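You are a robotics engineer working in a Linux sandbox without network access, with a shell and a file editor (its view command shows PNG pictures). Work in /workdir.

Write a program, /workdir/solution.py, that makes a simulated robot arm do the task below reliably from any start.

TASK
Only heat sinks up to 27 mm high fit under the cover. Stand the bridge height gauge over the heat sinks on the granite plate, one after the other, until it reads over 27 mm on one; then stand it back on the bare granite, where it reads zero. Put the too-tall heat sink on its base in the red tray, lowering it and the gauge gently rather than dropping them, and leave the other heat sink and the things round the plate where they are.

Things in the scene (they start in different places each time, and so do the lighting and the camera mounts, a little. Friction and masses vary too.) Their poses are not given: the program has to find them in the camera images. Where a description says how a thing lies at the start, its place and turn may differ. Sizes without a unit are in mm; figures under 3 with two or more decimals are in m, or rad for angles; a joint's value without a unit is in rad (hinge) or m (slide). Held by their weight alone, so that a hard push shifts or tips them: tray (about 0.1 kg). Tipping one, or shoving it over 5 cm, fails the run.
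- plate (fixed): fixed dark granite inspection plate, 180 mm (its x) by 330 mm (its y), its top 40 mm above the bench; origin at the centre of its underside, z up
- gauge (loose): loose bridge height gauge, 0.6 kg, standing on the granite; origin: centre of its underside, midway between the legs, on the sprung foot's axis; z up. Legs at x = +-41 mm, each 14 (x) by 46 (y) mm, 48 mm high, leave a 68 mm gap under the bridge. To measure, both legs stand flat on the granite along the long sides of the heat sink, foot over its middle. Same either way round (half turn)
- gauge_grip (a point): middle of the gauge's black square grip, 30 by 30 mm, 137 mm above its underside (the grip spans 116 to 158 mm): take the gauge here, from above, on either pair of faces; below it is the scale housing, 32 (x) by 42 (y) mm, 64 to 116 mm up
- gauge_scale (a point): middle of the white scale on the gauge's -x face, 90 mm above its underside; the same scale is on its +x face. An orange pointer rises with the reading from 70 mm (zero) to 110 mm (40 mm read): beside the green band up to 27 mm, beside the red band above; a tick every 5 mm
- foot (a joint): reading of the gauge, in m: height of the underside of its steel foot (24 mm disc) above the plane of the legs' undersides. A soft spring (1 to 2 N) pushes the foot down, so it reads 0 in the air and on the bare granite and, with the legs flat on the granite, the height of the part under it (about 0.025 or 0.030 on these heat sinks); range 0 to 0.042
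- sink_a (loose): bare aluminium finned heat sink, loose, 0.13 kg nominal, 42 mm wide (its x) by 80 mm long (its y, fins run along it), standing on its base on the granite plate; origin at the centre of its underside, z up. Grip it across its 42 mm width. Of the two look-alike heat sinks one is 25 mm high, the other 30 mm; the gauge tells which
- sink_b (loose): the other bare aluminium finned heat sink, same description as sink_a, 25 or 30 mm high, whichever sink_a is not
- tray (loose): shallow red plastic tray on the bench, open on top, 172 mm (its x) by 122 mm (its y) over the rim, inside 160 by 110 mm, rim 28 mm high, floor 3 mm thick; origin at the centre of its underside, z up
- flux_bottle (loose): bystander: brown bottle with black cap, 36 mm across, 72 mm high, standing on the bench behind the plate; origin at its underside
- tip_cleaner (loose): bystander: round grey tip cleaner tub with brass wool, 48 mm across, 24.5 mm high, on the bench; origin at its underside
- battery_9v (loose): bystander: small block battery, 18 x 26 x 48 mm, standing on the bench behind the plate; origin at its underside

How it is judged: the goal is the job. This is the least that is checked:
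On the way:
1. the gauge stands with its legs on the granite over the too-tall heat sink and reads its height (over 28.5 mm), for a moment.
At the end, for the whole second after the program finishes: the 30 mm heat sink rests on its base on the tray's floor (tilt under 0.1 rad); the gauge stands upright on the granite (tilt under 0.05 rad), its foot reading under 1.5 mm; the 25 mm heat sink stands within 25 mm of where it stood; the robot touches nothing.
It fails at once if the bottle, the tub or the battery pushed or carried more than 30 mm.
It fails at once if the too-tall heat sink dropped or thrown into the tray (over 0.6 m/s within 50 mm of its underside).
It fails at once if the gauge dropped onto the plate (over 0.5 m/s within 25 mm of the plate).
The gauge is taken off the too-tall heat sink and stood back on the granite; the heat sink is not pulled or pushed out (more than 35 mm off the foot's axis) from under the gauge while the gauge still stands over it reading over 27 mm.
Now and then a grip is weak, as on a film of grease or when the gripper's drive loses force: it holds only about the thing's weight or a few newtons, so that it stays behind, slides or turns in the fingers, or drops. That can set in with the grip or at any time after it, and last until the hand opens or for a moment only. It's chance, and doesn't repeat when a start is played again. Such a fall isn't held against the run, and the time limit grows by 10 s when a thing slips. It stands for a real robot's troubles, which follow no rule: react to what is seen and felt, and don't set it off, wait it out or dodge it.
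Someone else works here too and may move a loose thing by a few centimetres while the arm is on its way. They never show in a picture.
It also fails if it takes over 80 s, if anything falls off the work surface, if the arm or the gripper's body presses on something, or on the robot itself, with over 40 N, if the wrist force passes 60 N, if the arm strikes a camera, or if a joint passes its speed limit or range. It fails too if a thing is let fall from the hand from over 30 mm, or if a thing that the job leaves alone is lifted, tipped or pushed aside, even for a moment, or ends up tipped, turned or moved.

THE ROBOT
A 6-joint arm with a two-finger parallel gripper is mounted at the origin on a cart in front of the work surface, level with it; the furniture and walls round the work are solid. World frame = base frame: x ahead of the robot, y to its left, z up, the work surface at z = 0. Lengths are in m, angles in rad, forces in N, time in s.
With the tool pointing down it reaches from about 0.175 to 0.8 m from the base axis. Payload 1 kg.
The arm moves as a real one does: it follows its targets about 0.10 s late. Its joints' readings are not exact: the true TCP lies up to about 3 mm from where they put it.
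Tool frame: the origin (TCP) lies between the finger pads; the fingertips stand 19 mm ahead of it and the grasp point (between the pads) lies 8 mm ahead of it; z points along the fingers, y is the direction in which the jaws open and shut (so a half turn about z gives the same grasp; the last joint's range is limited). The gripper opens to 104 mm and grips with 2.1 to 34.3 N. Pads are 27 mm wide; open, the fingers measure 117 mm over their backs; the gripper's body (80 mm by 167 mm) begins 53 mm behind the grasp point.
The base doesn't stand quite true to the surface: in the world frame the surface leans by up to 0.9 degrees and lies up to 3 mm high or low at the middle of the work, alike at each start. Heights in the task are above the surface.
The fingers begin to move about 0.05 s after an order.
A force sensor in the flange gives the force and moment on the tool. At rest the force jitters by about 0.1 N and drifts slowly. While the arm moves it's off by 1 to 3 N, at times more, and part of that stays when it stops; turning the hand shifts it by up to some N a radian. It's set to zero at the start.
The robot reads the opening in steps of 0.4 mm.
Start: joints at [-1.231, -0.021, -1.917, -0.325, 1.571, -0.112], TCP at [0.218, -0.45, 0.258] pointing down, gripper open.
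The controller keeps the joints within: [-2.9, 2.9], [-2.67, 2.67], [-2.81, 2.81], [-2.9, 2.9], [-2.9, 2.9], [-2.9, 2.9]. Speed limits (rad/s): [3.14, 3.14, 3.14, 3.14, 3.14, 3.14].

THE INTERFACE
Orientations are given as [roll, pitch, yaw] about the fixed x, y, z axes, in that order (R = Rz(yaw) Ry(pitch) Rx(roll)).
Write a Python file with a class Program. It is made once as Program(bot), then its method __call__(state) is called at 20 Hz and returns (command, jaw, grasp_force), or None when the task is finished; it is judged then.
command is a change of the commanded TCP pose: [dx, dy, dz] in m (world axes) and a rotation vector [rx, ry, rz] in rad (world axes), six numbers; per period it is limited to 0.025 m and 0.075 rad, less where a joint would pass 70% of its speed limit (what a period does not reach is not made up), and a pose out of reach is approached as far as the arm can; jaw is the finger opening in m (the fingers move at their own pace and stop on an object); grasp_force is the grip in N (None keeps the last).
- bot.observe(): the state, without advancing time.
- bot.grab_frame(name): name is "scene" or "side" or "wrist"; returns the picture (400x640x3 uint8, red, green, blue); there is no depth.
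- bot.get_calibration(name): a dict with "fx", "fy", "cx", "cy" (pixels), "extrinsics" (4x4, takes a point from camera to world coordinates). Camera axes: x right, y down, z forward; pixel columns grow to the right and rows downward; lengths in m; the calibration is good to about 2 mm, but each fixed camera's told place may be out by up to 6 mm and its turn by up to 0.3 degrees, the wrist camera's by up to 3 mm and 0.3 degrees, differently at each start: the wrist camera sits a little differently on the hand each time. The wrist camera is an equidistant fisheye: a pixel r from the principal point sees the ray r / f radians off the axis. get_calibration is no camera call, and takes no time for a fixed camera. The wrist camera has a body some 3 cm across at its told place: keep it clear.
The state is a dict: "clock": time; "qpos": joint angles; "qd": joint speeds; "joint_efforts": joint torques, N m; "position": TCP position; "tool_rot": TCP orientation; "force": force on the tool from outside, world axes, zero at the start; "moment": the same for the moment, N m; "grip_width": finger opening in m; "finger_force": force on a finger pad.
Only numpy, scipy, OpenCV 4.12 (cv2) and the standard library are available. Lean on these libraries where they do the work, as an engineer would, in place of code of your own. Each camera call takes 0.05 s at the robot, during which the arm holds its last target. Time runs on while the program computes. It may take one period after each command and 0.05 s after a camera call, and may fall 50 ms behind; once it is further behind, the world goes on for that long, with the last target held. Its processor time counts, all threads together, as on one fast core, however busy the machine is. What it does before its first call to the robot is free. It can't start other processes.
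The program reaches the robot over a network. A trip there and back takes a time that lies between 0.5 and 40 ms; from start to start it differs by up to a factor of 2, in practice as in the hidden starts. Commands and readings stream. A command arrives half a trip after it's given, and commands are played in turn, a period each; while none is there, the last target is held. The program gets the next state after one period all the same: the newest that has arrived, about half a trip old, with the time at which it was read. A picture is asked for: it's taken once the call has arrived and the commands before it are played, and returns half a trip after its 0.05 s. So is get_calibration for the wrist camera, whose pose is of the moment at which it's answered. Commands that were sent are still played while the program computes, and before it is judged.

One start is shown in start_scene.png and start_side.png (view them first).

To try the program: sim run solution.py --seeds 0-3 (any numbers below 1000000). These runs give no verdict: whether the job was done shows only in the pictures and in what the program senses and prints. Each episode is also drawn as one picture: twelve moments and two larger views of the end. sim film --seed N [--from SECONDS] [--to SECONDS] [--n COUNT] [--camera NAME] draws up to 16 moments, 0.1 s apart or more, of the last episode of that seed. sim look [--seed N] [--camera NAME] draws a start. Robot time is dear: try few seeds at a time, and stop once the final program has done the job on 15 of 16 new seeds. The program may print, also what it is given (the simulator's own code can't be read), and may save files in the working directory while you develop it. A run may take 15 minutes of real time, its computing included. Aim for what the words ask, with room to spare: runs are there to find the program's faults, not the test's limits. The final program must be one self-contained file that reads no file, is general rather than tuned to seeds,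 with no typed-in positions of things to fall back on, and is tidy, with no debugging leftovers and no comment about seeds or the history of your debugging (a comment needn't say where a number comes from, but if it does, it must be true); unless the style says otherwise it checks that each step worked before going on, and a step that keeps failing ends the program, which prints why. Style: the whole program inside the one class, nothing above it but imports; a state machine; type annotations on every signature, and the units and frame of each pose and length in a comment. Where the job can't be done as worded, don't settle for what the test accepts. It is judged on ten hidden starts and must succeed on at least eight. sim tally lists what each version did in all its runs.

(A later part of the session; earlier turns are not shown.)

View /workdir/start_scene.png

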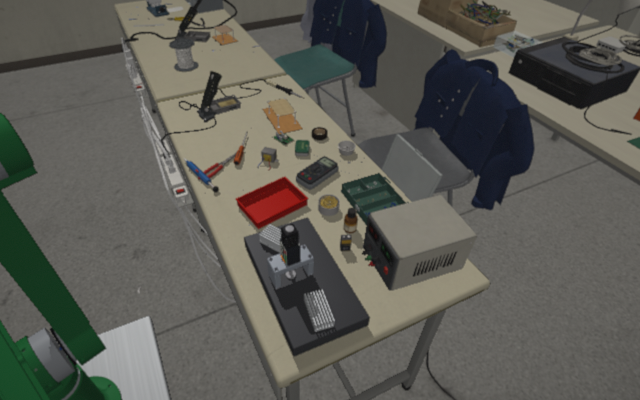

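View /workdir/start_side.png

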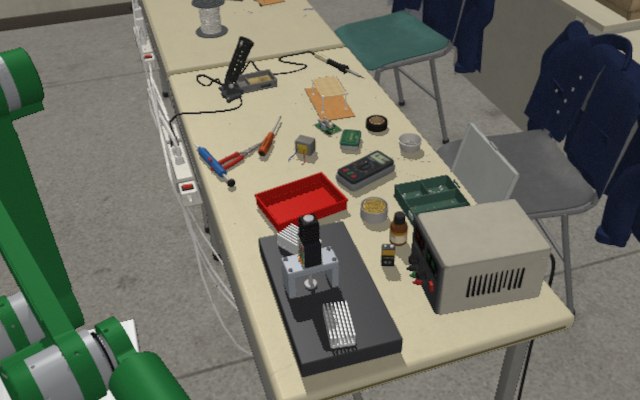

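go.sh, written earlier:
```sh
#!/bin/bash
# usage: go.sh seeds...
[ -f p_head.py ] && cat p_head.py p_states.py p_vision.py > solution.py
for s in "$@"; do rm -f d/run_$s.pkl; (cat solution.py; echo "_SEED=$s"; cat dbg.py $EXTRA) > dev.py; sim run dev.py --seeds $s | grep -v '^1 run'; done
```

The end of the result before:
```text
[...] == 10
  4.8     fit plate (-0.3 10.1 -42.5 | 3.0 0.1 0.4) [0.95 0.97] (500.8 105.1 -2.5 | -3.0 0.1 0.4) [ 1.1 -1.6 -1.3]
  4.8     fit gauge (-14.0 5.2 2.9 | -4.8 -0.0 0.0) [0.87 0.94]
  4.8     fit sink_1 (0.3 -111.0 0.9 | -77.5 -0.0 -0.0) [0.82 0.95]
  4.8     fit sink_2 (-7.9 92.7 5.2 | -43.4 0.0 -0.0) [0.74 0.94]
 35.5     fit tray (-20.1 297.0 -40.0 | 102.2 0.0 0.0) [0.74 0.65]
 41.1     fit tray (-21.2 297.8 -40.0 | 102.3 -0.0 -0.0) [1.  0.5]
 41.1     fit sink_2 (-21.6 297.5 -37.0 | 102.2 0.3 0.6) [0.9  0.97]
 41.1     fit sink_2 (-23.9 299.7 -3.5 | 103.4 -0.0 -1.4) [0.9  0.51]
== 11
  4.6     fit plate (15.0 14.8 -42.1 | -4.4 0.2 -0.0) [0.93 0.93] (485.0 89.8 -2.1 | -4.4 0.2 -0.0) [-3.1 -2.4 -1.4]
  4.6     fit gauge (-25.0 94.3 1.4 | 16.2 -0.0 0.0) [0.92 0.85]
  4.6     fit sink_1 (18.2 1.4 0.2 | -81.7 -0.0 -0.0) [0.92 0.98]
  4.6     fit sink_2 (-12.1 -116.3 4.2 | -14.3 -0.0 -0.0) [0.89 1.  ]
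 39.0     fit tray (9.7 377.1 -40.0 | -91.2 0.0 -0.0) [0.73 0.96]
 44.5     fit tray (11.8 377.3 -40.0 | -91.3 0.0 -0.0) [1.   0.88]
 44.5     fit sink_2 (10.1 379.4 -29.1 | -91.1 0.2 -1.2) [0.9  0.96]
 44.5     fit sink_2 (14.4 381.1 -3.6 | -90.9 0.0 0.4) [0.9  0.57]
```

```bash
cd /workdir; python3 - <<'E'
from u import *
import solution
P=solution.Program;p=P.__new__(P);p.models=p.build_models();O=[]
for s in (2,4,5,6,7,8,9,10,11):
    V,L,T=load(s)
    rgb,cal,w,p.state,p.poses,p.granite,p.mount_error=V[-1]
    v=p.make_view(rgb,cal,w);p.track('tray',v)
    g=np.arange(-.1,.1,.0005);G=p.to_world(p.poses['tray'],np.dstack([*np.meshgrid(g,g),np.full((400,400),.028)]))
    r=p.sample(v,v.redness,G);a=np.diff(r[150:250].mean(0));b=np.diff(r[:,150:250].mean(1))
    im=p.sample(v,rgb,G);cv2.rectangle(im,(78,28),(322,372),(0,255,0));O.append(im)
    h=[]
    for (st,t,j),(s2,t2,j2) in zip(L,L[1:]):
        if (j==0)!=(j2==0): p.state=st;h.append(round(p.height_of(p.tool_pose())*1000,1))
    print(s,(np.r_[g[a[:120].argmax()],g[280+a[280:].argmin()],g[b[:100].argmax()],g[300+b[300:].argmin()]]*1000).round(1),h)
sheet(O[:8],4)
E
```

View /workdir/a.png

```text
2 [-58.5  60.5 -86.5  82.5] [143.2, 142.8, 142.4, 142.5, 29.6, -7.4]
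4 [-61.  58. -86.  83.] [143.2, 142.5, 142.9, 143.3, 29.6, -7.7]
5 [-61.   58.  -86.5  83. ] [143.2, 143.0, 142.9, 143.1, 29.6, -7.4]
6 [-59.   60.5 -86.5  83. ] [143.1, 142.8, 142.9, 145.3, 29.7, -5.1]
7 [-60.5  60.  -84.   85.5] [143.2, 142.9, 142.9, 143.0, 29.7, -7.2]
8 [-59.5  60.5 -84.   86. ] [143.2, 143.4, 142.9, 142.6, 29.7, -6.7]
9 [-59.   60.5 -86.   83. ] [143.1, 143.5, 143.0, 142.5, 29.6, -7.4]
10 [-61.   58.  -86.5  83. ] [143.2, 142.7, 143.0, 143.3, 29.7, -7.8]
11 [-60.   60.5 -86.   84. ] [143.2, 142.2, 142.9, 143.9, 29.6, -5.2]
```

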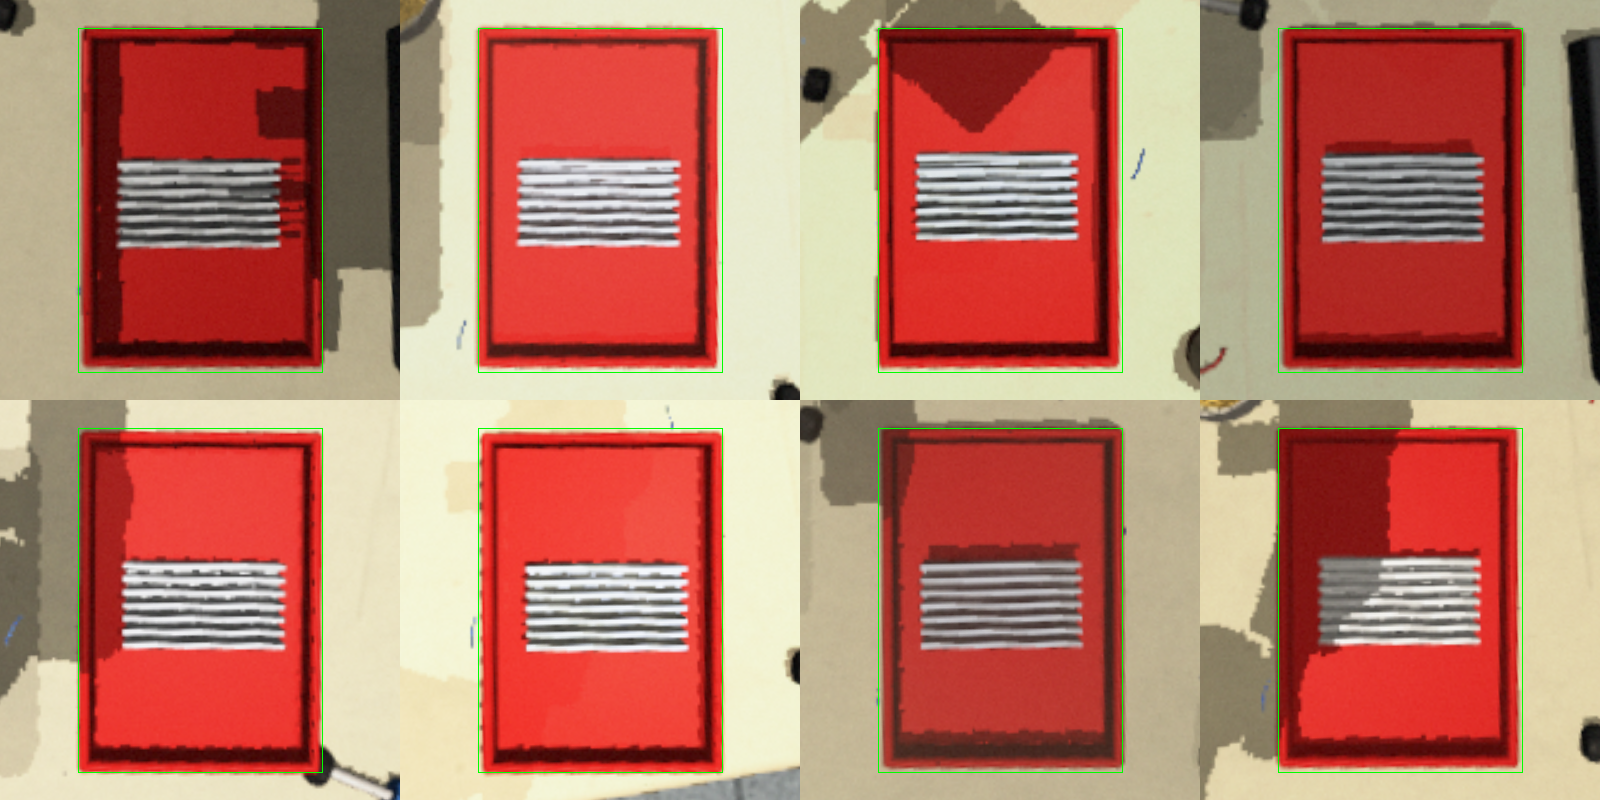

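```bash
cd /workdir; python3 - <<'E'
from ed import *
rep("""        return {
            "plate\"""","""        # Against the bright bench the red seems to end a little inside the rim.
        rim = self.rectangle(tuple(np.subtract(self.TRAY_SIZE, (0.002, 0.002, 0.001))), 0.004)
        return {
            "plate\"""")
rep("(self.rectangle(self.TRAY_SIZE, 0.004), 1.0)","(rim, 1.0)")
rep("self.poses[sink], 0.009, 0.1)","self.poses[sink], 0.011, 0.1)")
save()
E
cat > inj_base.py <<'E'
_Q=Program
class Program(_Q):
    ng=0;tg=0;ns=0
    def survey(s):
        r=yield from super().survey()
        if CFG.get('short'): s.untested.reverse()
        for n,d in CFG.get('stale',{}).items():
            n=s.untested[0] if n=='first' else n
            s.poses[n]=s.poses[n]@s.make_pose(*d)
        return r
    def take_sink(s):
        s.ns+=1
        if s.ns==1 and 'stale2' in CFG: s.poses[s.too_tall]=s.poses[s.too_tall]@s.make_pose(*CFG['stale2'])
        return (yield from super().take_sink())
    def grip(s,*a):
        s.ng+=1;s.tg=1e9
        r=yield from super().grip(*a)
        s.tg=s.state['clock'];return r
    def __call__(s,st):
        r=super().__call__(st)
        for n,t0,t1 in CFG.get('weak',[]):
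            if r and s.ng==n and s.jaw==0 and t0<=st['clock']-s.tg<t1: r=(r[0],r[1] if s.ns==0 else 0.047 if st['clock']-s.tg<t0+.15 else 0.,2.1)
        return r
E
cat > inj.sh <<'E'
#!/bin/bash
(echo "CFG=$2"; cat inj_base.py) > inj.py; echo "CFG $2"; EXTRA=inj.py ./go.sh $1
E
chmod +x inj.sh
./inj.sh 12 "dict(short=1,stale={'first':(.01,.028,0,.2),'gauge':(.02,-.025,0,-.2)},stale2=(.025,.02,0,.2))"
./inj.sh 13 "dict(weak=[(1,0,99)],stale={'first':(.03,-.012,0,-.1)})"
./inj.sh 14 "dict(weak=[(1,2.5,99)])"
./inj.sh 15 "dict(weak=[(2,2.2,99)])"
./inj.sh 16 "dict(weak=[(1,2.0,2.1)])"
```

```text
CFG dict(short=1,stale={'first':(.01,.028,0,.2),'gauge':(.02,-.025,0,-.2)},stale2=(.025,.02,0,.2))
seed 12: ran (63.39 s, 7.22 s of it while the program computed)
  peaks (forces smoothed over 0.04 s; joint_speed as a share of its limit): {'wrist_N': 7.39, 'joint_speed': 0.5}
  printed:
     13.4 s: the gauge slipped on lifting
     27.3 s: the gauge reads 25.3 mm on sink_1
     35.8 s: the gauge reads 30.5 mm on sink_2
     45.2 s: the gauge reads 0.3 mm on the granite
     60.5 s: done
seed 12 drawn, picture: /workdir/pics/film_35_12.png
CFG dict(weak=[(1,0,99)],stale={'first':(.03,-.012,0,-.1)})
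seed 13: ran (52.58 s, 5.9 s of it while the program computed)
  peaks (forces smoothed over 0.04 s; joint_speed as a share of its limit): {'wrist_N': 7.36, 'joint_speed': 0.52}; upsets: ['tray was moved 32 mm at 38.9 s']
  printed:
     12.0 s: the gauge slipped on lifting
     26.3 s: the gauge reads 30.1 mm on sink_2
     35.0 s: the gauge reads -0.1 mm on the granite
     50.2 s: done
seed 13 drawn, picture: /workdir/pics/film_36_13.png
CFG dict(weak=[(1,2.5,99)])
seed 14: ran (52.75 s, 6.36 s of it while the program computed)
  peaks (forces smoothed over 0.04 s; joint_speed as a share of its limit): {'wrist_N': 7.39, 'joint_speed': 0.46}
  printed:
     13.8 s: the gauge slipped on the way
     27.2 s: the gauge reads 30.3 mm on sink_2
     35.8 s: the gauge reads -0.5 mm on the granite
     50.4 s: done
seed 14 drawn, picture: /workdir/pics/film_37_14.png
CFG dict(weak=[(2,2.2,99)])
seed 15: ran (53.33 s, 5.74 s of it while the program computed)
  peaks (forces smoothed over 0.04 s; joint_speed as a share of its limit): {'wrist_N': 7.33, 'joint_speed': 0.52}
  printed:
     17.4 s: the gauge reads 30.3 mm on sink_2
     21.4 s: the gauge slipped on the way
     34.8 s: the gauge reads -0.1 mm on the granite
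     50.9 s: done
seed 15 drawn, picture: /workdir/pics/film_38_15.png
CFG dict(weak=[(1,2.0,2.1)])
seed 16: ran (37.66 s, 5.62 s of it while the program computed)
  peaks (forces smoothed over 0.04 s; joint_speed as a share of its limit): {'wrist_N': 8.58, 'joint_speed': 0.45}; upsets: ['tray was moved 20 mm at 19.7 s']
  printed:
     14.8 s: the gauge is not over its place
     16.0 s: a heat sink is not quite where it was
     17.3 s: a heat sink is not quite where it was
     22.9 s: the gauge reads 25.1 mm on sink_2
     30.9 s: the heat sink was not seen under the gauge
     33.3 s: the heat sink was not seen under the gauge
     35.9 s: the heat sink was not seen under the gauge
     35.9 s: giving up in STAND_OVER_SINK: this step keeps failing
seed 16 drawn, picture: /workdir/pics/film_39_16.png
```

```bash
cd /workdir; python3 u.py 16; echo; python3 u.py 12 | awk '$1>8&&$1<27'; python3 u.py 12 f 12.2 13.5; python3 u.py 13 | awk '$1>19&&$1<26';python3 u.py 14 | awk '$1>11&&$1<24'; python3 u.py 16 1 2 7 8 10 13 14 15 16
```

View /workdir/a.png

```text
  0.0 view 0 tool (218.8 -447.3 254.8 | -64.0 0.5 -179.9) err [0. 0. 0. 0. 0. 0.] F [0. 0. 0.]
  2.4 view 1 tool (-95.9 -41.8 237.3 | -40.2 -0.4 179.8) err [ 0.  0.  0. -0. -0. -0.] F [ 0.8 -0.1 -0.2]
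  3.6 view 2 tool (-17.4 -0.8 235.4 | 0.0 -0.0 -180.0) err [ 0.3 -0.4  0.2  0.2 -0.4  0.1] F [1.9 1.1 0. ]
  4.7 view 3 tool (-98.3 66.1 235.8 | 34.4 -0.1 180.0) err [ 0.7  0.1  0.5  0.6 -1.  -0.3] F [1.9 2.2 0. ]
  4.7     fit plate (-0.7 2.5 -40.3 | -0.8 -0.0 0.2) [0.93 0.92] (484.3 72.5 -0.3 | -0.8 -0.0 0.2) [-1.1 -2.  -0.6]
  4.7     fit gauge (-16.9 -112.3 1.0 | -13.6 0.0 -0.0) [0.94 0.81]
  4.7     fit sink_1 (-17.8 3.5 0.9 | -76.1 0.0 -0.0) [0.9  0.99]
  4.7     fit sink_2 (0.9 92.5 4.8 | -7.5 0.0 0.0) [0.89 0.99]
  8.3 view 4 tool (-17.4 -113.2 202.6 | -13.8 0.0 180.0) err [-0.4 -0.7 -0.3 -0.1  0.6 -2.7] F [1.1 1.2 0.6]
  8.3     fit gauge (-18.5 -112.1 0.0 | -13.1 0.0 -0.0) [0.64 0.97]
 10.1 view 5 tool (-18.3 -112.1 143.2 | -13.1 -0.0 -180.0) err [ 0.2  0.   0.1  0.2 -0.4  0.2] F [1.5 0.8 0.4]
 10.1     fit gauge (-18.5 -112.4 0.0 | -13.1 0.0 -0.0) [0.62 1.  ]
 12.2 view 6 tool (-18.6 -113.4 185.9 | -13.1 0.0 179.9) err [-0.1 -0.  -0.1 -0.4  0.5  0.3] F [ 1.3  1.2 -6.8]
 12.2     fit gauge (-18.0 -111.7 43.2 | -13.1 -0.1 -0.0) [0.63 1.  ]
 14.8 view 7 tool (-2.2 95.3 186.4 | -97.7 -0.1 -180.0) err [ 0.3 -1.2  0.3 -1.8 -0.6 -2.1] F [-2.  -0.7 -6.7]
 14.8     fit gauge (-1.1 96.8 20.7 | -97.9 0.3 -0.1) [0.62 0.98]
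 14.8 ## the gauge is not over its place
 16.0 view 8 tool (-2.0 95.8 209.2 | -97.4 -0.4 -179.9) err [ 0.6 -0.4  0.3  1.1 -0.7 -1.4] F [-1.8  0.  -7.1]
 16.0     fit gauge (-0.6 96.3 41.9 | -97.6 -0.2 0.1) [0.62 0.99]
 16.0     fit sink_1 (1.7 66.4 0.0 | -94.2 -0.0 0.0) [0.31 0.08]
 16.0     fit sink_1 (-19.4 4.5 -0.0 | -75.4 0.0 -0.0) [0.85 0.02]
 16.0     fit sink_2 (48.6 98.3 0.0 | 23.3 0.0 0.0) [0.6  0.77]
 16.0     fit sink_2 (2.4 92.0 0.0 | -6.5 0.0 0.0) [0.31 0.21]
 16.0 ## a heat sink is not quite where it was
 17.3 view 9 tool (46.9 97.0 208.3 | -66.3 -0.5 -180.0) err [-0.7 -0.1 -0.3 -1.3  0.4  1.6] F [-0.8 -0.1 -7.1]
 17.3     fit gauge (47.5 98.7 43.7 | -65.9 0.4 -0.3) [0.63 0.95]
 17.3     fit sink_1 (24.4 74.0 0.0 | -46.2 0.0 -0.0) [0.38 0.09]
 17.3     fit sink_1 (-19.4 3.1 0.0 | -80.0 -0.0 0.0) [0.9  0.05]
 17.3     fit sink_2 (54.6 100.5 -0.0 | 23.8 0.0 0.0) [0.3  0.91]
 17.3     fit sink_2 (47.8 97.5 0.0 | 23.8 0.0 0.0) [0.31 0.19]
 17.3 ## a heat sink is not quite where it was
 18.4 view 10 tool (47.6 99.7 208.6 | -65.9 -0.5 -179.9) err [-0.   0.7 -0.1 -0.3 -0.1  1. ] F [-0.3 -0.2 -7.1]
 18.4     fit gauge (48.8 100.0 41.4 | -65.7 -0.4 -0.1) [0.63 0.95]
 18.4     fit sink_1 (-14.9 -21.4 0.0 | -79.3 0.0 -0.0) [0.9  0.11]
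 18.4     fit sink_1 (-19.1 3.1 0.0 | -80.0 -0.0 0.0) [0.9  0.06]
 18.4     fit sink_2 (54.5 99.7 -0.0 | 23.3 0.0 0.0) [0.32 0.95]
 21.2 view 11 tool (48.8 99.4 166.6 | -66.2 -0.5 -179.6) err [ 0.3 -0.2  0.1 -0.2 -0.7 -0.1] F [-0.7 -0.1  0.5]
 21.2     fit gauge (49.6 101.1 0.0 | -66.7 0.0 -0.0) [0.63 0.95]
 21.2     fit gauge (49.5 100.8 0.0 | -66.5 -0.1 -0.1) [0.63 0.95]
 22.2 view 12 tool (48.8 99.2 166.7 | -66.1 22.4 -179.6) err [ 0.2 -0.3  0.1 -0.9 -0.8 -0.7] F [-0.3  0.4 -0.4]
 22.9 ## the gauge reads 25.1 mm on sink_2
 23.8 view 13 tool (49.4 101.7 203.2 | -66.6 0.0 -180.0) err [-0.2  0.5  0.2  0.5  0.   0.6] F [-0.3 -0.3  0.3]
 23.8     fit gauge (49.8 100.5 0.0 | -66.7 0.0 -0.0) [0.63 0.96]
 25.6 view 14 tool (49.9 101.0 143.0 | -66.7 0.1 -180.0) err [ 0.   0.4 -0.   0.6  0.2  0.2] F [-0.6 -0.   0.5]
 25.6     fit gauge (50.0 100.3 0.0 | -66.8 0.0 -0.0) [0.62 0.97]
 27.6 view 15 tool (49.5 101.0 185.2 | -66.5 0.1 179.9) err [-0.2  0.1 -0.4 -0.1  1.2  0.1] F [-0.3 -0.3 -7.5]
 27.6     fit gauge (49.9 100.1 42.9 | -66.7 -0.2 -0.6) [0.63 0.95]
 29.7 view 16 tool (-17.7 3.1 186.8 | 14.0 -0.1 -179.9) err [ 0.6 -0.2  0.8  2.4 -1.2 -1.5] F [ 1.8  2.5 -7.1]
 29.7     fit gauge (-17.0 4.8 44.2 | 13.8 -0.3 -0.4) [0.63 1.  ]
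 29.7     fit sink_1 (-9.6 -0.8 0.0 | -76.7 -0.0 0.0) [0.31 0.3 ]
 29.7     fit sink_1 (-17.5 2.8 0.0 | -77.5 -0.0 0.0) [0.3  0.04]
 29.7     fit sink_2 (51.5 101.5 -0.0 | 23.3 0.0 0.0) [0.9  0.95]
 29.7     fit sink_2 (51.6 101.6 -0.0 | 23.3 0.0 0.0) [0.9  0.94]
 30.9 view 17 tool (-76.7 -10.6 185.6 | 14.2 0.1 179.9) err [-0.   0.3 -0.1 -1.5  0.2  1.1] F [ 2.3  1.3 -6.7]
 30.9     fit gauge (-76.0 -9.1 43.2 | 13.7 -0.2 -0.3) [0.63 0.96]
 30.9     fit sink_1 (-78.6 -1.5 0.0 | -51.9 -0.0 0.0) [0.21 0.25]
 30.9     fit sink_1 (-18.2 3.1 0.0 | -78.6 -0.0 0.0) [0.71 0.05]
 30.9     fit sink_2 (51.9 103.2 -0.0 | 23.1 0.0 0.0) [0.77 0.99]
 30.9 ## the heat sink was not seen under the gauge
 32.2 view 18 tool (-19.1 3.3 185.0 | 14.1 0.2 180.0) err [-0.5 -0.  -0.6 -0.2  1.6 -0.3] F [ 1.6  1.9 -6.9]
 32.2     fit gauge (-18.2 4.1 42.6 | 13.8 -0.1 -0.4) [0.63 1.  ]
 32.2     fit sink_1 (-1.7 0.8 -0.0 | -76.2 -0.0 0.0) [0.22 0.05]
 32.2     fit sink_1 (-18.4 4.2 -0.0 | -76.4 -0.0 0.0) [0.31 0.04]
 32.2     fit sink_2 (52.4 101.7 -0.0 | 23.2 0.0 0.0) [0.9  0.96]
 33.3 view 19 tool (-76.1 -10.9 186.1 | 14.2 0.0 179.9) err [ 0.4  0.1  0.3 -1.1 -0.8  0.6] F [ 2.7  1.8 -7.3]
 33.3     fit gauge (-75.7 -9.0 44.9 | 13.7 0.1 -0.2) [0.62 0.97]
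 33.3     fit sink_1 (-56.3 -13.1 -0.0 | -75.8 -0.0 0.0) [0.23 0.02]
 33.3     fit sink_1 (-17.0 3.7 -0.0 | -75.2 0.0 -0.0) [0.71 0.05]
 33.3     fit sink_2 (51.6 103.2 -0.0 | 23.2 0.0 0.0) [0.8  0.97]
 33.3 ## the heat sink was not seen under the gauge
 34.6 view 20 tool (-19.1 3.3 185.1 | 14.1 0.1 -180.0) err [-0.5 -0.1 -0.5  0.1  1.3 -0.4] F [ 1.7  1.8 -7.2]
 34.6     fit gauge (-18.1 4.0 42.7 | 13.8 -0.2 -0.4) [0.63 1.  ]
 34.6     fit sink_1 (-2.1 1.0 0.0 | -75.5 0.0 -0.0) [0.32 0.23]
 34.6     fit sink_1 (-18.4 2.3 0.0 | -77.5 -0.0 0.0) [0.29 0.04]
 34.6     fit sink_2 (52.4 101.7 -0.0 | 23.2 0.0 0.0) [0.9  0.96]
 35.9 view 21 tool (-76.0 -10.8 186.2 | 14.1 -0.0 179.9) err [ 0.5  0.1  0.4 -0.5 -0.9  0.4] F [ 2.5  1.7 -6.8]
 35.9     fit gauge (-75.5 -8.9 43.9 | 13.6 -0.2 -0.2) [0.63 0.96]
 35.9     fit sink_1 (-79.5 -3.1 0.0 | -55.3 -0.0 0.0) [0.22 0.18]
 35.9     fit sink_1 (-17.2 3.8 -0.0 | -75.4 0.0 -0.0) [0.71 0.05]
 35.9     fit sink_2 (51.6 103.0 -0.0 | 23.2 0.0 0.0) [0.8  0.97]
 35.9 ## the heat sink was not seen under the gauge
 35.9 ## giving up in STAND_OVER_SINK: this step keeps failing

  8.7 view 4 tool (51.7 -138.6 202.9 | 0.5 0.0 -180.0) err [-0.1 -0.3 -0.1  0.5  0.1 -1.7] F [-0.2 -0.2  0.3]
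  8.7     fit gauge (24.4 -118.7 -0.0 | 12.1 -0.0 -0.0) [0.76 0.98]
  8.7     fit gauge (50.5 -137.4 -0.0 | 1.9 0.0 -0.0) [0.64 0.31]
  9.6 view 5 tool (25.3 -118.1 203.3 | 12.2 -0.1 -179.9) err [ 0.7  0.5  0.2  1.  -0.9  2. ] F [ 0.6 -0.9  0.1]
  9.6     fit gauge (24.2 -119.1 -0.0 | 12.5 -0.0 -0.0) [0.63 0.98]
 11.3 view 6 tool (24.2 -119.4 143.0 | 12.5 -0.0 180.0) err [-0.1 -0.2  0.  -0.3 -0.  -0.6] F [ 0.2 -1.2  0.3]
 11.3     fit gauge (24.8 -119.3 -0.0 | 12.5 -0.0 -0.0) [0.62 0.99]
 13.4 view 7 tool (24.7 -118.7 187.2 | 12.5 -0.2 -180.0) err [ 0.5  0.6  1.   1.  -2.4  0.6] F [ 0.5 -0.2 -0.2]
 13.4 ## the gauge slipped on lifting
 15.4 view 8 tool (-44.3 -93.3 225.0 | 12.3 0.0 180.0) err [ 0.  -0.5  0.  -0.3  0.2 -1.3] F [ 0.6 -0.7  0.1]
 16.3 view 9 tool (-56.9 -178.0 224.7 | 12.4 0.0 180.0) err [-0.4 -0.5 -0.2 -0.1  0.6 -0.7] F [ 0.8 -0.4  0.3]
 16.3     fit gauge (24.2 -117.2 0.6 | 12.3 0.2 0.2) [0.94 0.96]
 16.3     fit sink_1 (13.4 3.4 0.0 | -91.5 -0.0 -0.0) [0.87 0.74]
 16.3     fit sink_1 (43.4 -5.7 -0.0 | -81.7 -0.0 0.0) [0.92 0.15]
 16.3     fit sink_2 (-0.3 119.4 0.0 | 24.6 -0.0 -0.0) [0.93 0.91]
 16.3     fit sink_2 (2.5 113.5 0.0 | 24.6 -0.0 -0.0) [0.93 0.73]
 17.7 view 10 tool (23.7 -116.4 202.3 | 12.3 0.1 -180.0) err [-0.3  0.6 -0.5  0.1  1.2 -0.2] F [ 0.2 -1.2  0.4]
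 17.7     fit gauge (24.7 -119.1 0.0 | 12.6 0.0 0.0) [0.63 0.98]
 19.4 view 11 tool (24.7 -119.4 143.0 | 12.6 0.0 180.0) err [ 0.  -0.2 -0.  -0.4  0.1 -0. ] F [ 0.5 -0.1  0.5]
 19.4     fit gauge (24.7 -119.2 0.0 | 12.4 0.0 0.0) [0.62 0.99]
 21.4 view 12 tool (24.5 -119.5 185.6 | 12.6 0.1 180.0) err [-0.1 -0.  -0.2  0.2  0.5 -0.2] F [ 0.4 -0.2 -6.6]
 21.4     fit gauge (24.9 -118.9 44.3 | 12.3 -0.1 0.1) [0.62 0.99]
 23.0 view 13 tool (13.1 2.9 186.0 | -1.3 0.0 179.9) err [-0.2 -0.2  0.1 -1.1 -0.1 -0.3] F [ 0.2 -0.9 -6.6]
 23.0     fit gauge (14.1 3.4 43.6 | -1.7 -0.5 0.1) [0.62 0.92]
 23.0     fit sink_1 (17.1 2.6 -0.0 | -91.3 -0.0 -0.0) [0.31 1.  ]
 23.0     fit sink_1 (10.5 2.7 0.0 | -91.3 -0.0 -0.0) [0.3  0.87]
 23.0     fit sink_2 (2.4 116.0 0.0 | 24.6 -0.0 -0.0) [0.9  0.98]
 23.0     fit sink_2 (-0.3 121.9 -0.0 | 24.6 -0.0 -0.0) [0.9  0.75]
 25.7 view 14 tool (13.9 2.9 142.1 | -1.3 -0.1 180.0) err [-0.  -0.1 -0.4 -0.5  0.6  0.6] F [-0.2 -0.3  0.3]
 25.7     fit gauge (14.5 3.6 0.0 | -1.6 0.0 -0.0) [0.62 0.95]
 25.7     fit gauge (15.3 4.0 0.1 | -1.8 -0.5 0.2) [0.62 0.95]
 26.7 view 15 tool (14.4 1.6 143.2 | -1.5 22.7 -180.0) err [ 0.3 -1.1  0.6 -0.  -1.9 -1.9] F [ 0.1 -0.4  0.4]
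12.23 [478.1 -37.  184.4] 190.5 [ 1.3 -1.1 -0.1] 0.0 29.9 28.0
12.28 [477.8 -36.9 184.4] 193.4 [ 3.  -1.1 -0.7] 0.0 29.9 28.0
12.33 [476.7 -37.1 184.8] 195.6 [ 2. -1. -3.] 0.0 29.9 28.0
12.38 [475.7 -37.3 185.9] 196.5 [ 0.7 -1.  -4.6] 0.0 29.9 28.0
12.43 [475.7 -37.3 188.4] 196.5 [-0.2 -0.9 -3.8] 0.0 29.9 28.0
12.48 [476.1 -37.3 190.9] 196.5 [ 0.2 -0.3 -3.6] 0.0 29.9 28.0
12.53 [476.5 -37.3 192.8] 196.5 [ 0.2 -0.4 -3.7] 0.0 29.9 28.0
12.58 [476.7 -37.3 193.8] 196.5 [-0.5  0.  -3.8] 0.0 29.9 28.0
12.63 [476.9 -37.2 194.3] 197.3 [-0.4 -0.2 -4.2] 0.0 29.9 28.0
12.68 [477.  -37.2 194.7] 199.7 [-0.5 -0.1 -4. ] 0.0 29.9 28.0
12.73 [477.2 -37.2 195.2] 203.1 [-0.3 -0.2 -4.3] 0.0 29.9 28.0
12.78 [477.3 -37.2 196.5] 207.3 [ 0.1 -0.1 -4.3] 0.0 29.9 28.0
12.83 [477.4 -37.2 198.7] 211.9 [ 0.1 -0.3 -4. ] 0.0 29.9 28.0
12.88 [477.6 -37.2 202.2] 216.5 [ 0.2 -0.1 -3.3] 0.0 29.9 28.0
12.93 [477.7 -37.2 206.3] 220.7 [ 0.1 -0.2 -4.3] 0.0 29.9 28.0
12.98 [477.9 -37.2 211. ] 224.2 [ 0.9  0.1 -4. ] 0.0 29.6 28.0
13.03 [478.1 -37.1 215.6] 226.5 [ 0.8 -0.7 -4. ] 0.0 28.4 27.5
13.08 [479.3 -37.1 221.6] 227.4 [ 0.4 -0.9  0.9] 0.0 9.9 0.0
13.13 [479.8 -36.9 226.1] 227.4 [ 0.1 -0.2  0.1] 0.0 3.4 0.0
13.18 [479.7 -36.3 228.4] 227.4 [ 0.5 -0.4 -0.1] 0.0 1.1 0.0
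13.23 [479.4 -36.5 229.1] 227.4 [ 0.1 -0.9  0.1] 0.0 0.4 0.0
13.28 [478.9 -36.7 228.9] 227.4 [ 0.3 -0.5 -0.3] 0.0 0.4 0.0
13.33 [478.8 -36.5 228.7] 227.4 [ 0.1 -0.3 -0.2] 0.0 0.4 0.0
13.38 [478.7 -36.3 228.7] 227.7 [ 0.5 -0.2 -0.2] 0.104 0.4 0.0
 20.4 view 11 tool (-0.6 -93.4 185.7 | -20.8 0.0 179.9) err [-0.   0.1 -0.1  0.   0.5  0.2] F [ 0.8 -1.1 -7.1]
 20.4     fit gauge (-0.8 -92.7 42.8 | -20.7 0.0 -0.4) [0.62 0.99]
 21.9 view 12 tool (25.9 10.1 186.0 | 15.6 -0.0 179.9) err [-0.  -0.   0.1 -0.3 -0.3  0.7] F [ 1.9 -2.2 -6.4]
 21.9     fit gauge (25.1 11.6 43.7 | 15.4 0.1 -0.2) [0.62 0.89]
 21.9     fit sink_1 (-15.4 105.7 -0.0 | 87.4 -0.0 0.0) [0.92 0.99]
 21.9     fit sink_2 (22.6 6.9 0.0 | -69.4 0.0 -0.0) [0.28 0.89]
 21.9     fit sink_2 (25.6 7.9 0.0 | -74.4 0.0 -0.0) [0.3 1. ]
 24.7 view 13 tool (26.7 10.0 142.5 | 15.8 -0.2 179.9) err [-0.  -0.  -0.4  0.2  0.5  0.1] F [ 1.8 -2.   0.2]
 24.7     fit gauge (26.5 10.7 0.0 | 15.9 0.0 0.0) [0.62 0.91]
 24.7     fit gauge (26.8 10.7 0.1 | 16.0 -0.1 -0.0) [0.62 0.91]
 25.7 view 14 tool (27.7 7.8 143.9 | 15.4 22.6 179.9) err [ 0.7 -1.6  0.7  0.7 -2.3 -3.7] F [ 3.1 -1.7  0.4]
 12.2 view 6 tool (-1.8 -0.9 185.9 | 7.6 0.1 179.9) err [-0.1 -0.1 -0.1 -1.3  0.4  0.5] F [ 0.3  0.6 -7.2]
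 12.2     fit gauge (-1.6 -0.4 44.8 | 7.4 0.0 -0.0) [0.62 0.99]
 13.8 view 7 tool (29.2 82.2 194.5 | -58.1 -0.5 -178.9) err [ 1.7  0.6  2.7  0.6 -6.6 -4.5] F [ 0.  -0.  -0.6]
 13.8 ## the gauge slipped on the way
 15.8 view 8 tool (31.9 157.5 224.2 | -57.8 -0.1 179.9) err [-0.5  0.  -0.6 -1.6  0.7  1.3] F [-0.1 -0.1 -0.5]
 16.8 view 9 tool (-50.7 140.1 224.6 | -57.7 0.0 180.0) err [ 0.3 -0.1 -0.3  0.1  0.6  1.5] F [-0.1  0.1  0.2]
 16.8     fit gauge (29.4 73.5 -1.1 | -56.4 -0.1 -0.1) [0.94 0.87]
 16.8     fit sink_2 (28.4 85.0 0.0 | 29.4 0.0 0.0) [0.27 0.93]
 18.2 view 10 tool (28.9 72.7 202.4 | -56.5 0.0 179.9) err [-0.3 -0.7 -0.5 -0.1  1.1 -0.8] F [ 0.  -0.1 -0.2]
 18.2     fit gauge (27.9 73.7 -0.0 | -56.7 -0.0 0.0) [0.62 0.97]
 20.0 view 11 tool (27.7 73.6 142.7 | -56.6 0.0 180.0) err [-0.1 -0.1 -0.2  0.3  0.4  0.4] F [-0.1  0.2 -0.1]
 20.0     fit gauge (27.9 73.2 -0.0 | -56.7 -0.0 0.0) [0.62 0.95]
 22.1 view 12 tool (26.9 74.9 184.7 | -56.5 0.2 179.9) err [-0.6  0.7 -0.6  0.8  1.8  1.6] F [-0.3  0.1 -7.5]
 22.1     fit gauge (27.4 73.5 42.9 | -56.5 -0.1 -0.3) [0.62 0.93]
 22.8 view 13 tool (28.0 85.2 186.2 | -60.5 -0.1 180.0) err [-0.1 -0.4  0.5 -1.9 -1.4 -0.1] F [ 0.4 -0.1 -6.6]
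 22.8     fit gauge (29.6 84.1 43.9 | -61.0 -0.2 0.1) [0.62 0.93]
 22.8     fit sink_1 (5.3 -108.9 0.0 | -89.8 -0.0 0.0) [0.83 0.95]
 22.8     fit sink_2 (27.5 84.6 0.0 | 28.9 -0.0 -0.0) [0.3 1. ]
```

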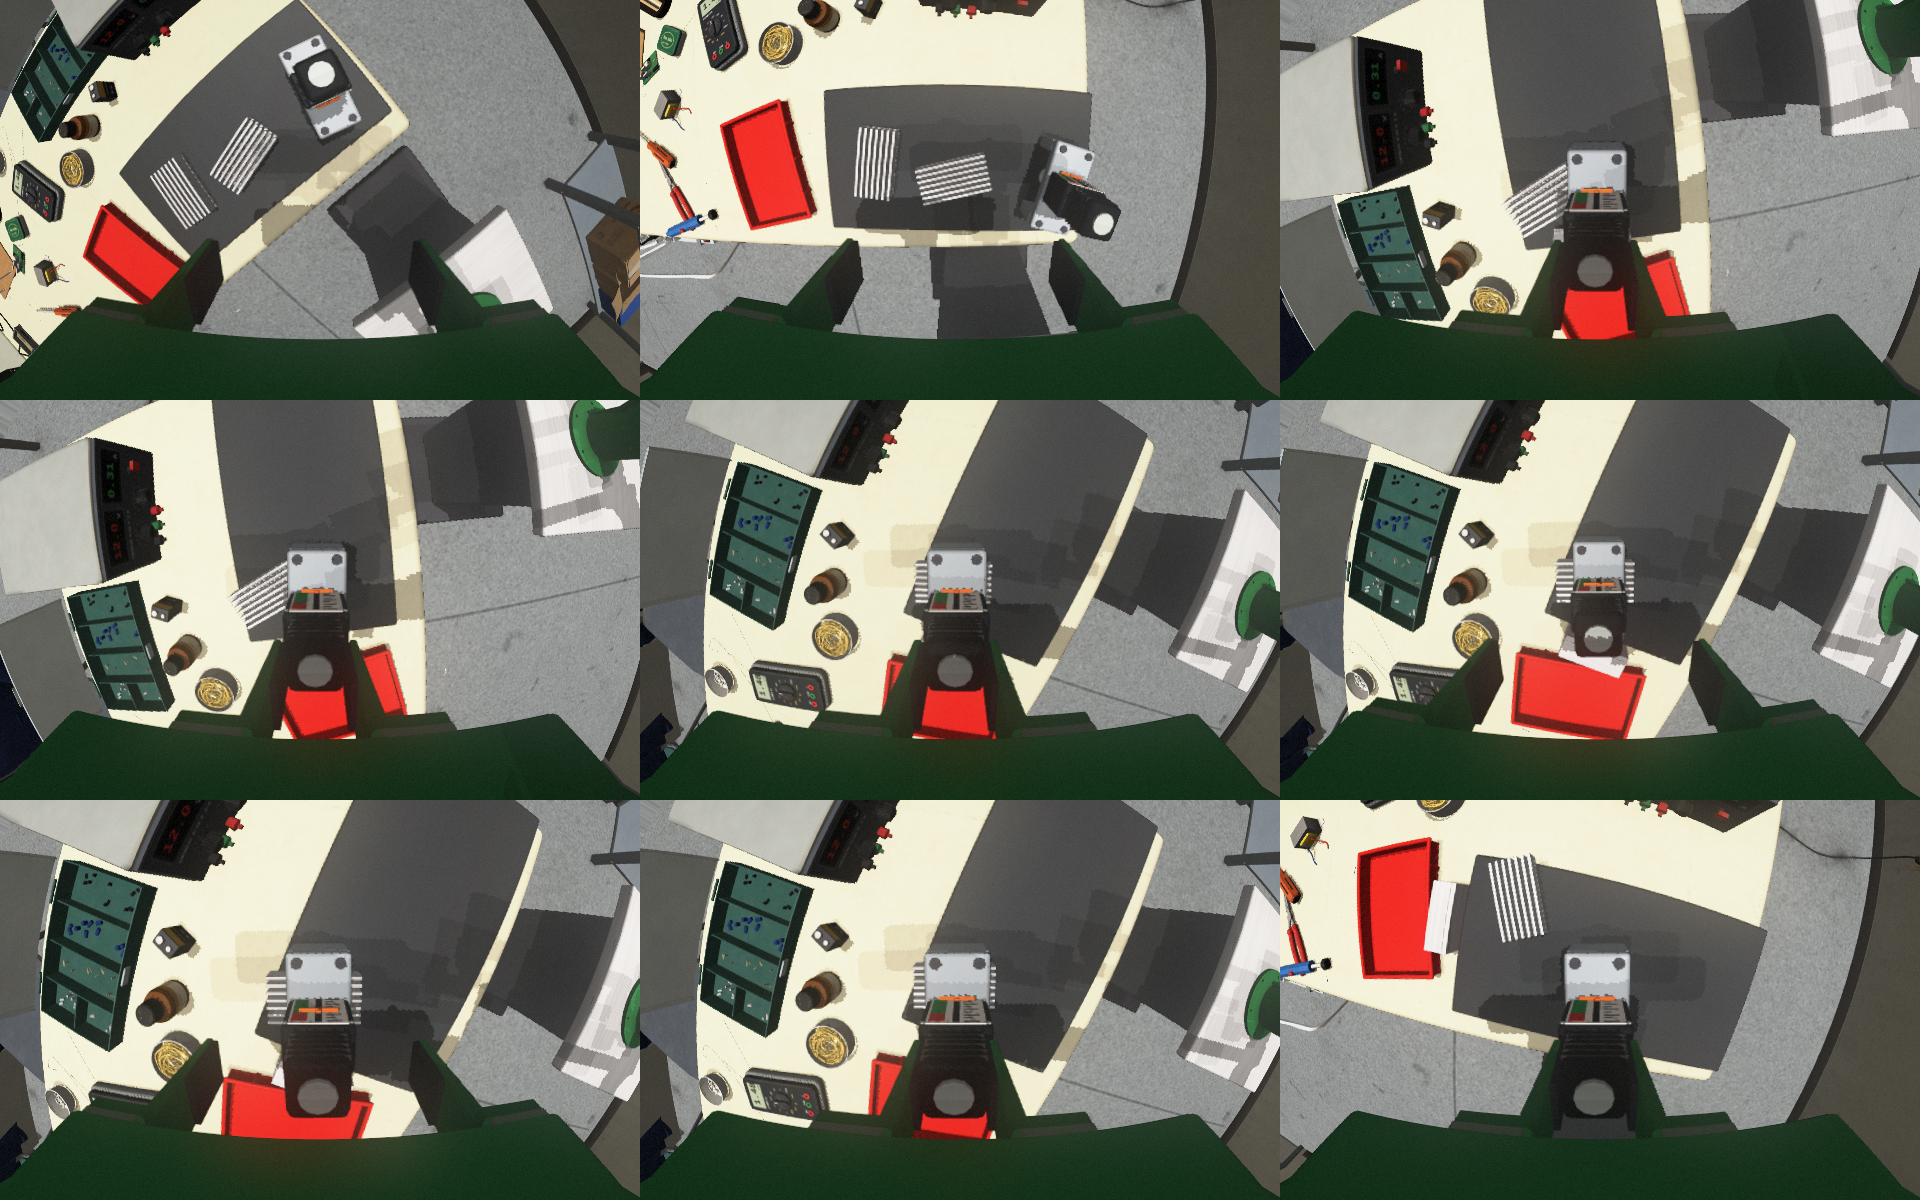

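```bash
cd /workdir; python3 u.py 16 f 12.6 13.7; python3 u.py 14 f 13.1 13.9; python3 u.py 15 f 20.8 21.5; python3 u.py 15 | awk '$1>20&&$1<31'; python3 - <<'E'
from u import *
for s in (2,4,5,6,7,8,9,10,11):
    V,L,T=load(s);o=[]
    for a,b in zip(V,V[1:]):
        if all(abs(v[3]['grip_width']-.03)<.002 for v in (a,b)):
            F=np.array([l[0]['force'][2] for l in L if a[3]['clock']<=l[0]['clock']<=b[3]['clock']]);o.append((np.r_[F.min(),F.max()]-F[0]).round(1))
    print(s,o)
E
```

```text
12.65 [464.  -40.3 227.6] 227.6 [ 1.2 -0.8 -7.5] 0.0 29.9 27.9
12.70 [464.2 -37.7 227.5] 227.6 [ 2.4  0.1 -7.9] 0.0 29.9 27.9
12.75 [464.6 -34.2 227.6] 227.6 [ 1.9 -0.2 -7.4] 0.0 29.9 27.9
12.80 [464.9 -30.5 227.7] 227.6 [ 1.3  0.4 -7.6] 0.0 29.9 27.9
12.85 [465.3 -26.6 227.9] 227.7 [ 1.2  0.3 -7.6] 0.0 29.9 27.9
12.90 [465.6 -22.6 228.1] 227.7 [ 1.   0.8 -7. ] 0.0 29.9 27.9
12.95 [466.1 -17.8 228.5] 227.7 [ 1.2 -0.4 -8. ] 0.0 29.9 27.9
13.00 [466.6 -12.4 228.7] 227.7 [ 0.9 -0.  -7.3] 0.0 29.9 27.9
13.05 [467.3  -6.8 229.1] 227.7 [ 0.3 -0.3 -5. ] 0.0 29.9 2.1
13.10 [468.6  -1.2 230.4] 227.8 [ 0.7 -0.7 -4.8] 0.0 29.9 2.1
13.15 [468.4   5.3 229.2] 227.8 [  2.4  -0.5 -12.6] 0.0 29.9 28.0
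13.20 [468.5  11.2 228.5] 227.8 [-0.7 -0.9 -5.2] 0.0 29.9 28.0
13.25 [469.1  17.1 228.6] 227.8 [-1.1 -1.2 -4.8] 0.0 29.9 28.0
13.30 [470.   23.1 229. ] 227.9 [-1.1 -2.9 -6.3] 0.0 29.9 28.0
13.35 [470.8  30.4 229.2] 227.9 [-0.8 -1.7 -6.6] 0.0 29.9 28.0
13.40 [471.6  37.9 229.2] 227.9 [-0.3 -1.2 -6.5] 0.0 29.9 28.0
13.45 [472.1  44.8 229.2] 227.9 [-1.9 -1.4 -4.4] 0.0 29.9 28.0
13.50 [472.8  50.3 229.3] 227.9 [-2.8 -4.8 -4.1] 0.0 29.9 28.1
13.55 [473.7  57.3 229.5] 228.0 [-0.7 -4.9 -4.7] 0.0 29.9 28.0
13.60 [474.6  65.1 229.6] 228.0 [ 0.4 -2.9 -5.7] 0.0 29.9 28.0
13.65 [475.3  72.8 229.5] 228.0 [-2.5 -2.4 -4.3] 0.0 29.9 28.0
13.13 [486.5 119.9 228.5] 227.5 [ 0.6  0.4 -7.1] 0.0 29.9 28.0
13.18 [487.6 124.8 228.6] 227.5 [ 0.5  0.9 -6.2] 0.0 29.9 28.0
13.23 [488.6 129.6 228.7] 227.6 [ 0.7  0.3 -7.2] 0.0 29.9 28.0
13.28 [489.6 134.6 228.7] 227.6 [-0.2 -0.4 -6.1] 0.0 29.9 28.0
13.33 [490.5 139.5 228.8] 227.6 [ 0.2 -1.  -7.6] 0.0 29.9 28.0
13.38 [491.2 144.3 228.9] 227.6 [-0.6  0.2 -7. ] 0.0 29.9 28.0
13.43 [492.  148.8 228.9] 227.7 [ 0.  -0.6 -6.9] 0.0 29.9 28.0
13.48 [493.  152.2 229.1] 227.7 [-1.5 -0.1 -4.9] 0.0 29.9 2.1
13.53 [494.5 154.9 230.5] 227.7 [-0.5 -0.2 -3.8] 0.0 29.9 2.1
13.58 [495.3 158.3 231.1] 227.7 [ 0.5 -0.4 -3.9] 0.0 29.9 2.1
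13.63 [496.7 160.7 232.6] 232.6 [-0.   0.2  0.7] 0.0 13.6 0.0
13.68 [497.8 162.3 234. ] 232.6 [ 0.3 -0.2 -0.1] 0.0 4.9 0.0
13.73 [498.  163.6 234.5] 232.6 [-0.1  1.  -0.2] 0.0 1.5 0.0
13.78 [498.4 162.6 235.4] 232.6 [-0.2  0.5 -0.6] 0.0 0.8 0.0
13.83 [498.9 161.5 236.2] 233.5 [ 0.  -0.  -0.6] 0.104 0.4 0.0
20.81 [511.7   4.7 228.5] 228.1 [-1.4  0.2 -4.7] 0.0 29.9 28.0
20.86 [513.3  12.2 228.5] 228.2 [-2.  -0.  -4.8] 0.0 29.9 28.0
20.91 [514.8  19.7 228.5] 228.2 [-1.5 -0.8 -5.3] 0.0 29.9 28.0
20.96 [516.3  27.3 228.5] 228.2 [-1.2 -0.2 -5.6] 0.0 29.9 28.0
21.01 [517.6  35.  228.4] 228.3 [-1.4  0.1 -5.6] 0.0 29.9 28.0
21.06 [519.1  42.1 228.8] 228.3 [-0.9  0.  -3.8] 0.0 29.9 2.2
21.11 [520.8  47.7 229.7] 228.3 [-1.4 -0.7 -4.2] 0.0 30.3 2.1
21.16 [521.9  52.3 229.8] 228.3 [-2.6 -0.7 -3.1] 0.0 29.9 2.1
21.21 [523.6  56.1 231.2] 231.2 [-1.5 -0.7  1.1] 0.0 11.7 0.0
21.26 [524.7  59.2 232. ] 231.2 [-2.1 -0.3  1.1] 0.0 4.2 0.0
21.31 [524.8  60.  232. ] 231.2 [-2.  -0.   0.6] 0.0 1.5 0.0
21.36 [525.   58.5 232.2] 231.2 [-2.2 -0.1  0.2] 0.0 0.4 0.0
21.41 [525.2  56.8 232.6] 231.5 [-1.5 -0.2  0.4] 0.104 0.4 0.0
 21.4 view 12 tool (21.9 -20.8 190.2 | 0.1 -0.6 179.9) err [ 1.2  0.5  1.1 -2.3 -2.2  1.2] F [-1.5 -0.2  0.4]
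 21.4 ## the gauge slipped on the way
 23.4 view 13 tool (-39.9 19.1 225.0 | 0.0 0.0 -179.9) err [-0.1 -0.1  0.   0.8  0.1 -0.7] F [-1.9  0.1 -0.1]
 24.3 view 14 tool (-69.8 -62.1 224.7 | 0.1 0.0 179.9) err [-0.2 -0.9 -0.2 -0.6  0.5 -0.2] F [-1.9  0.4  0.3]
 24.3     fit gauge (18.2 -16.4 -1.0 | 0.6 -0.1 -0.5) [0.94 0.86]
 24.3     fit sink_1 (1.7 110.8 0.0 | -78.5 -0.0 -0.0) [0.92 0.82]
 24.3     fit sink_2 (5.6 -110.7 -0.0 | 83.4 -0.0 -0.0) [0.87 0.87]
 25.7 view 15 tool (17.2 -15.8 202.5 | 0.6 0.1 -179.9) err [-0.7  0.5 -0.3  1.1  1.  -0.3] F [-2.6  0.   0.3]
 25.7     fit gauge (17.9 -17.2 0.0 | 0.6 -0.0 0.0) [0.64 0.96]
 27.5 view 16 tool (18.0 -17.4 143.0 | 0.6 -0.0 180.0) err [ 0.  -0.2 -0.  -0.  -0.1  0.1] F [-1.9  0.2  0.6]
 27.5     fit gauge (18.1 -17.3 0.0 | 0.6 0.0 -0.0) [0.63 1.  ]
 27.5     fit gauge (18.1 -17.2 0.0 | 0.6 -0.0 -0.0) [0.63 1.  ]
 29.6 view 17 tool (17.9 -17.8 185.7 | 0.5 0.0 180.0) err [-0.1  0.  -0.1 -0.1  0.4  0.3] F [-1.9  0.  -5.8]
 29.6     fit gauge (18.9 -17.2 42.9 | 0.4 -0.7 -0.0) [0.63 0.99]
 30.3 view 18 tool (19.8 -5.6 186.0 | -0.0 -0.0 179.8) err [-0.1 -0.   0.1 -3.  -0.4  0.9] F [-1.6 -1.  -4.9]
 30.3     fit gauge (21.2 -4.5 43.1 | -0.4 -0.7 0.2) [0.63 0.99]
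 30.3     fit sink_1 (3.3 110.9 -0.0 | -78.8 -0.0 -0.0) [0.92 0.92]
 30.3     fit sink_2 (6.7 -112.0 0.0 | 83.5 -0.0 -0.0) [0.92 0.93]
2 [array([-0.1,  1.2]), array([-0. ,  1.4])]
4 [array([-0.9,  1.1]), array([-0.4,  1.1])]
5 [array([-0.5,  1. ]), array([-0.6,  1.7])]
6 [array([-1.3,  0.4]), array([-0.6,  1.4])]
7 [array([-0.6,  0.8]), array([0. , 1.4])]
8 [array([-0.3,  2.2]), array([0. , 0.4]), array([-0.7,  0.7])]
9 [array([-0.8,  1. ]), array([-0.6,  1.9])]
10 [array([-0.8,  1.2]), array([-0.5,  1.5])]
11 [array([-0.3,  1.5]), array([-1.,  1.])]
```

```bash
cd /workdir; python3 - <<'E'
from ed import *
rep("""    CARRY_HEIGHT = 0.043  # m, the gauge's legs above the granite
    CRUISE_HEIGHT = 0.205  # m, TCP above the granite, where the fingertips clear the gauge
""","""    # Heights above the granite, m
    CARRY_HEIGHT = 0.064  # gauge's legs: they clear the heat sinks even if it slides in the fingers
    HOVER_HEIGHT = 0.040  # gauge's legs, for the last look before it is stood down
    CRUISE_HEIGHT = 0.205  # TCP: the fingertips clear the standing gauge

""")
rep("self.CARRY_HEIGHT)), 0.1)\n        if not self.gauge_held","self.CARRY_HEIGHT)), 0.13)\n        if not self.gauge_held")
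fn('stand_gauge','''
    def carry_gauge(self, spot: np.ndarray) -> Generator[Program.Order, None, bool]:
        """Carries the gauge over a world pose; stops, and returns false, on feeling a slip or a bump."""
        above = self.raised(self.holding(spot), self.CARRY_HEIGHT)
        sag = self.height_of(above) - self.height_of(self.target)
        if sag > 0.003:
            yield from self.move(self.raised(self.target, sag), 0.1)
        load, squeeze, bumped = self.state["force"][2], self.state["finger_force"], self.bump_guard(12.0)

        def upset() -> bool:
            return (self.hand_empty() or bumped() or abs(self.state["force"][2] - load) > 3.5
                    or self.state["finger_force"] < 0.6 * squeeze)

        return (yield from self.move(above, 0.15, upset, settle=0.1))

    def stand_gauge(self, spot: np.ndarray, needed: set[str], success: Program.State,
                    again: Program.State) -> Generator[Program.Order, None, Program.State]:
        """Takes the gauge to a world pose and stands it there, if the needed heat sinks are seen."""
        hover = self.raised(spot, self.HOVER_HEIGHT)
        if (yield from self.carry_gauge(spot)):
            yield from self.move(self.holding(hover), 0.07, self.bump_guard(6.0))
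        view = self.look()
        if not self.gauge_held(view):
            return self.setback("the gauge slipped on the way", self.State.RECOVER_GAUGE)
        if not self.agree(self.poses["gauge"], hover, 0.006, 0.04):
            return self.setback("the gauge is not over its place", again)
        before = {sink: self.poses[sink] for sink in self.SINKS}
        seen = self.track_all(view, self.SINKS)
        if not needed <= seen or not all(self.agree(before[s], self.poses[s], 0.009, 0.15) for s in seen):
            yield from self.peek(spot)
            return self.setback("a heat sink is not where it was", again)
        self.poses.update(before)  # from clear views, so better than those half hidden by the gauge
        if not (yield from self.set_down(spot, 7.0, 0.012)):
            return self.setback("the gauge did not meet the granite as expected",
                                again if self.still_aloft(spot) else self.State.RECOVER_GAUGE)
        self.poses["gauge"] = spot
        yield from self.release(0.08)
        return success
''')
fn('peek','''
    def peek(self, spot: np.ndarray) -> Generator[Program.Order, None, None]:
        """Draws the held gauge back from over a world pose to see the heat sinks it hides."""
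        yield from self.carry_gauge(spot @ self.make_pose(-0.06))
        yield from self.wait(0.15)
        view = self.look()
        if self.gauge_held(view):
            self.track_all(view, self.SINKS)
''')
rep("MAX_VISITS = 7","MAX_VISITS = 8")
save()
E
./inj.sh 16 "dict(weak=[(1,2.1,2.2)])"
./inj.sh 16 "dict(weak=[(1,2.7,99)])"
./inj.sh 4 "dict(weak=[(2,2.5,99)],stale={'first':(.01,-.025,0,-.1)})"
./inj.sh 17 "dict(weak=[(1,2.2,99),(4,1.5,1.7)])"
./inj.sh 0 "dict(weak=[(3,2.1,2.3)])"
```

```text
CFG dict(weak=[(1,2.1,2.2)])
seed 16: ran (59.07 s, 5.58 s of it while the program computed)
  peaks (forces smoothed over 0.04 s; joint_speed as a share of its limit): {'wrist_N': 10.81, 'joint_speed': 0.52}; upsets: ['tray was moved 20 mm at 26.2 s']
  printed:
     13.3 s: the gauge slipped on the way
     30.8 s: the gauge reads 30.1 mm on sink_2
     40.8 s: the gauge reads -0.1 mm on the granite
     56.9 s: done
seed 16 drawn, picture: /workdir/pics/film_40_16.png
CFG dict(weak=[(1,2.7,99)])
seed 16: ran (55.58 s, 6.18 s of it while the program computed)
  peaks (forces smoothed over 0.04 s; joint_speed as a share of its limit): {'wrist_N': 10.19, 'joint_speed': 0.54}; upsets: ['tray was moved 20 mm at 23.5 s']
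  printed:
     13.7 s: the gauge slipped on the way
     28.0 s: the gauge reads 30.1 mm on sink_2
     38.7 s: the gauge reads -0.3 mm on the granite
     53.3 s: done
seed 16 drawn, picture: /workdir/pics/film_41_16.png
CFG dict(weak=[(2,2.5,99)],stale={'first':(.01,-.025,0,-.1)})
seed 4: ran (59.66 s, 7.77 s of it while the program computed)
  peaks (forces smoothed over 0.04 s; joint_speed as a share of its limit): {'wrist_N': 8.34, 'joint_speed': 0.51}
  printed:
     18.4 s: a heat sink is not where it was
     24.6 s: the gauge reads 30.3 mm on sink_2
     28.7 s: the gauge slipped on the way
     43.4 s: the gauge reads 0.5 mm on the granite
     57.3 s: done
seed 4 drawn, picture: /workdir/pics/film_42_4.png
CFG dict(weak=[(1,2.2,99),(4,1.5,1.7)])
seed 17: ran (66.09 s, 8.02 s of it while the program computed)
  peaks (forces smoothed over 0.04 s; joint_speed as a share of its limit): {'wrist_N': 8.13, 'joint_speed': 0.49}
  printed:
     13.8 s: the gauge slipped on the way
     27.8 s: the gauge reads 29.9 mm on sink_2
     37.7 s: the gauge reads -0.5 mm on the granite
     45.7 s: the heat sink slipped out on the way
     63.7 s: done
seed 17 drawn, picture: /workdir/pics/film_43_17.png
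CFG dict(weak=[(3,2.1,2.3)])
seed 0: stopped at 80.00 s: out of time (80.0 s, 12.77 s of it while the program computed)
  peaks (forces smoothed over 0.04 s; joint_speed as a share of its limit): {'wrist_N': 8.54, 'joint_speed': 0.47}
  printed:
     18.2 s: the gauge reads 30.3 mm on sink_2
     27.4 s: the gauge reads -0.3 mm on the granite
     35.7 s: the heat sink slipped out on the way
     44.6 s: the fingers did not get round the heat sink
     51.1 s: the fingers did not get round the heat sink
     57.5 s: the fingers did not get round the heat sink
     64.5 s: the fingers did not get round the heat sink
     71.7 s: the fingers did not get round the heat sink
     78.1 s: the fingers did not get round the heat sink
seed 0 drawn, picture: /workdir/pics/film_44_0.png
```

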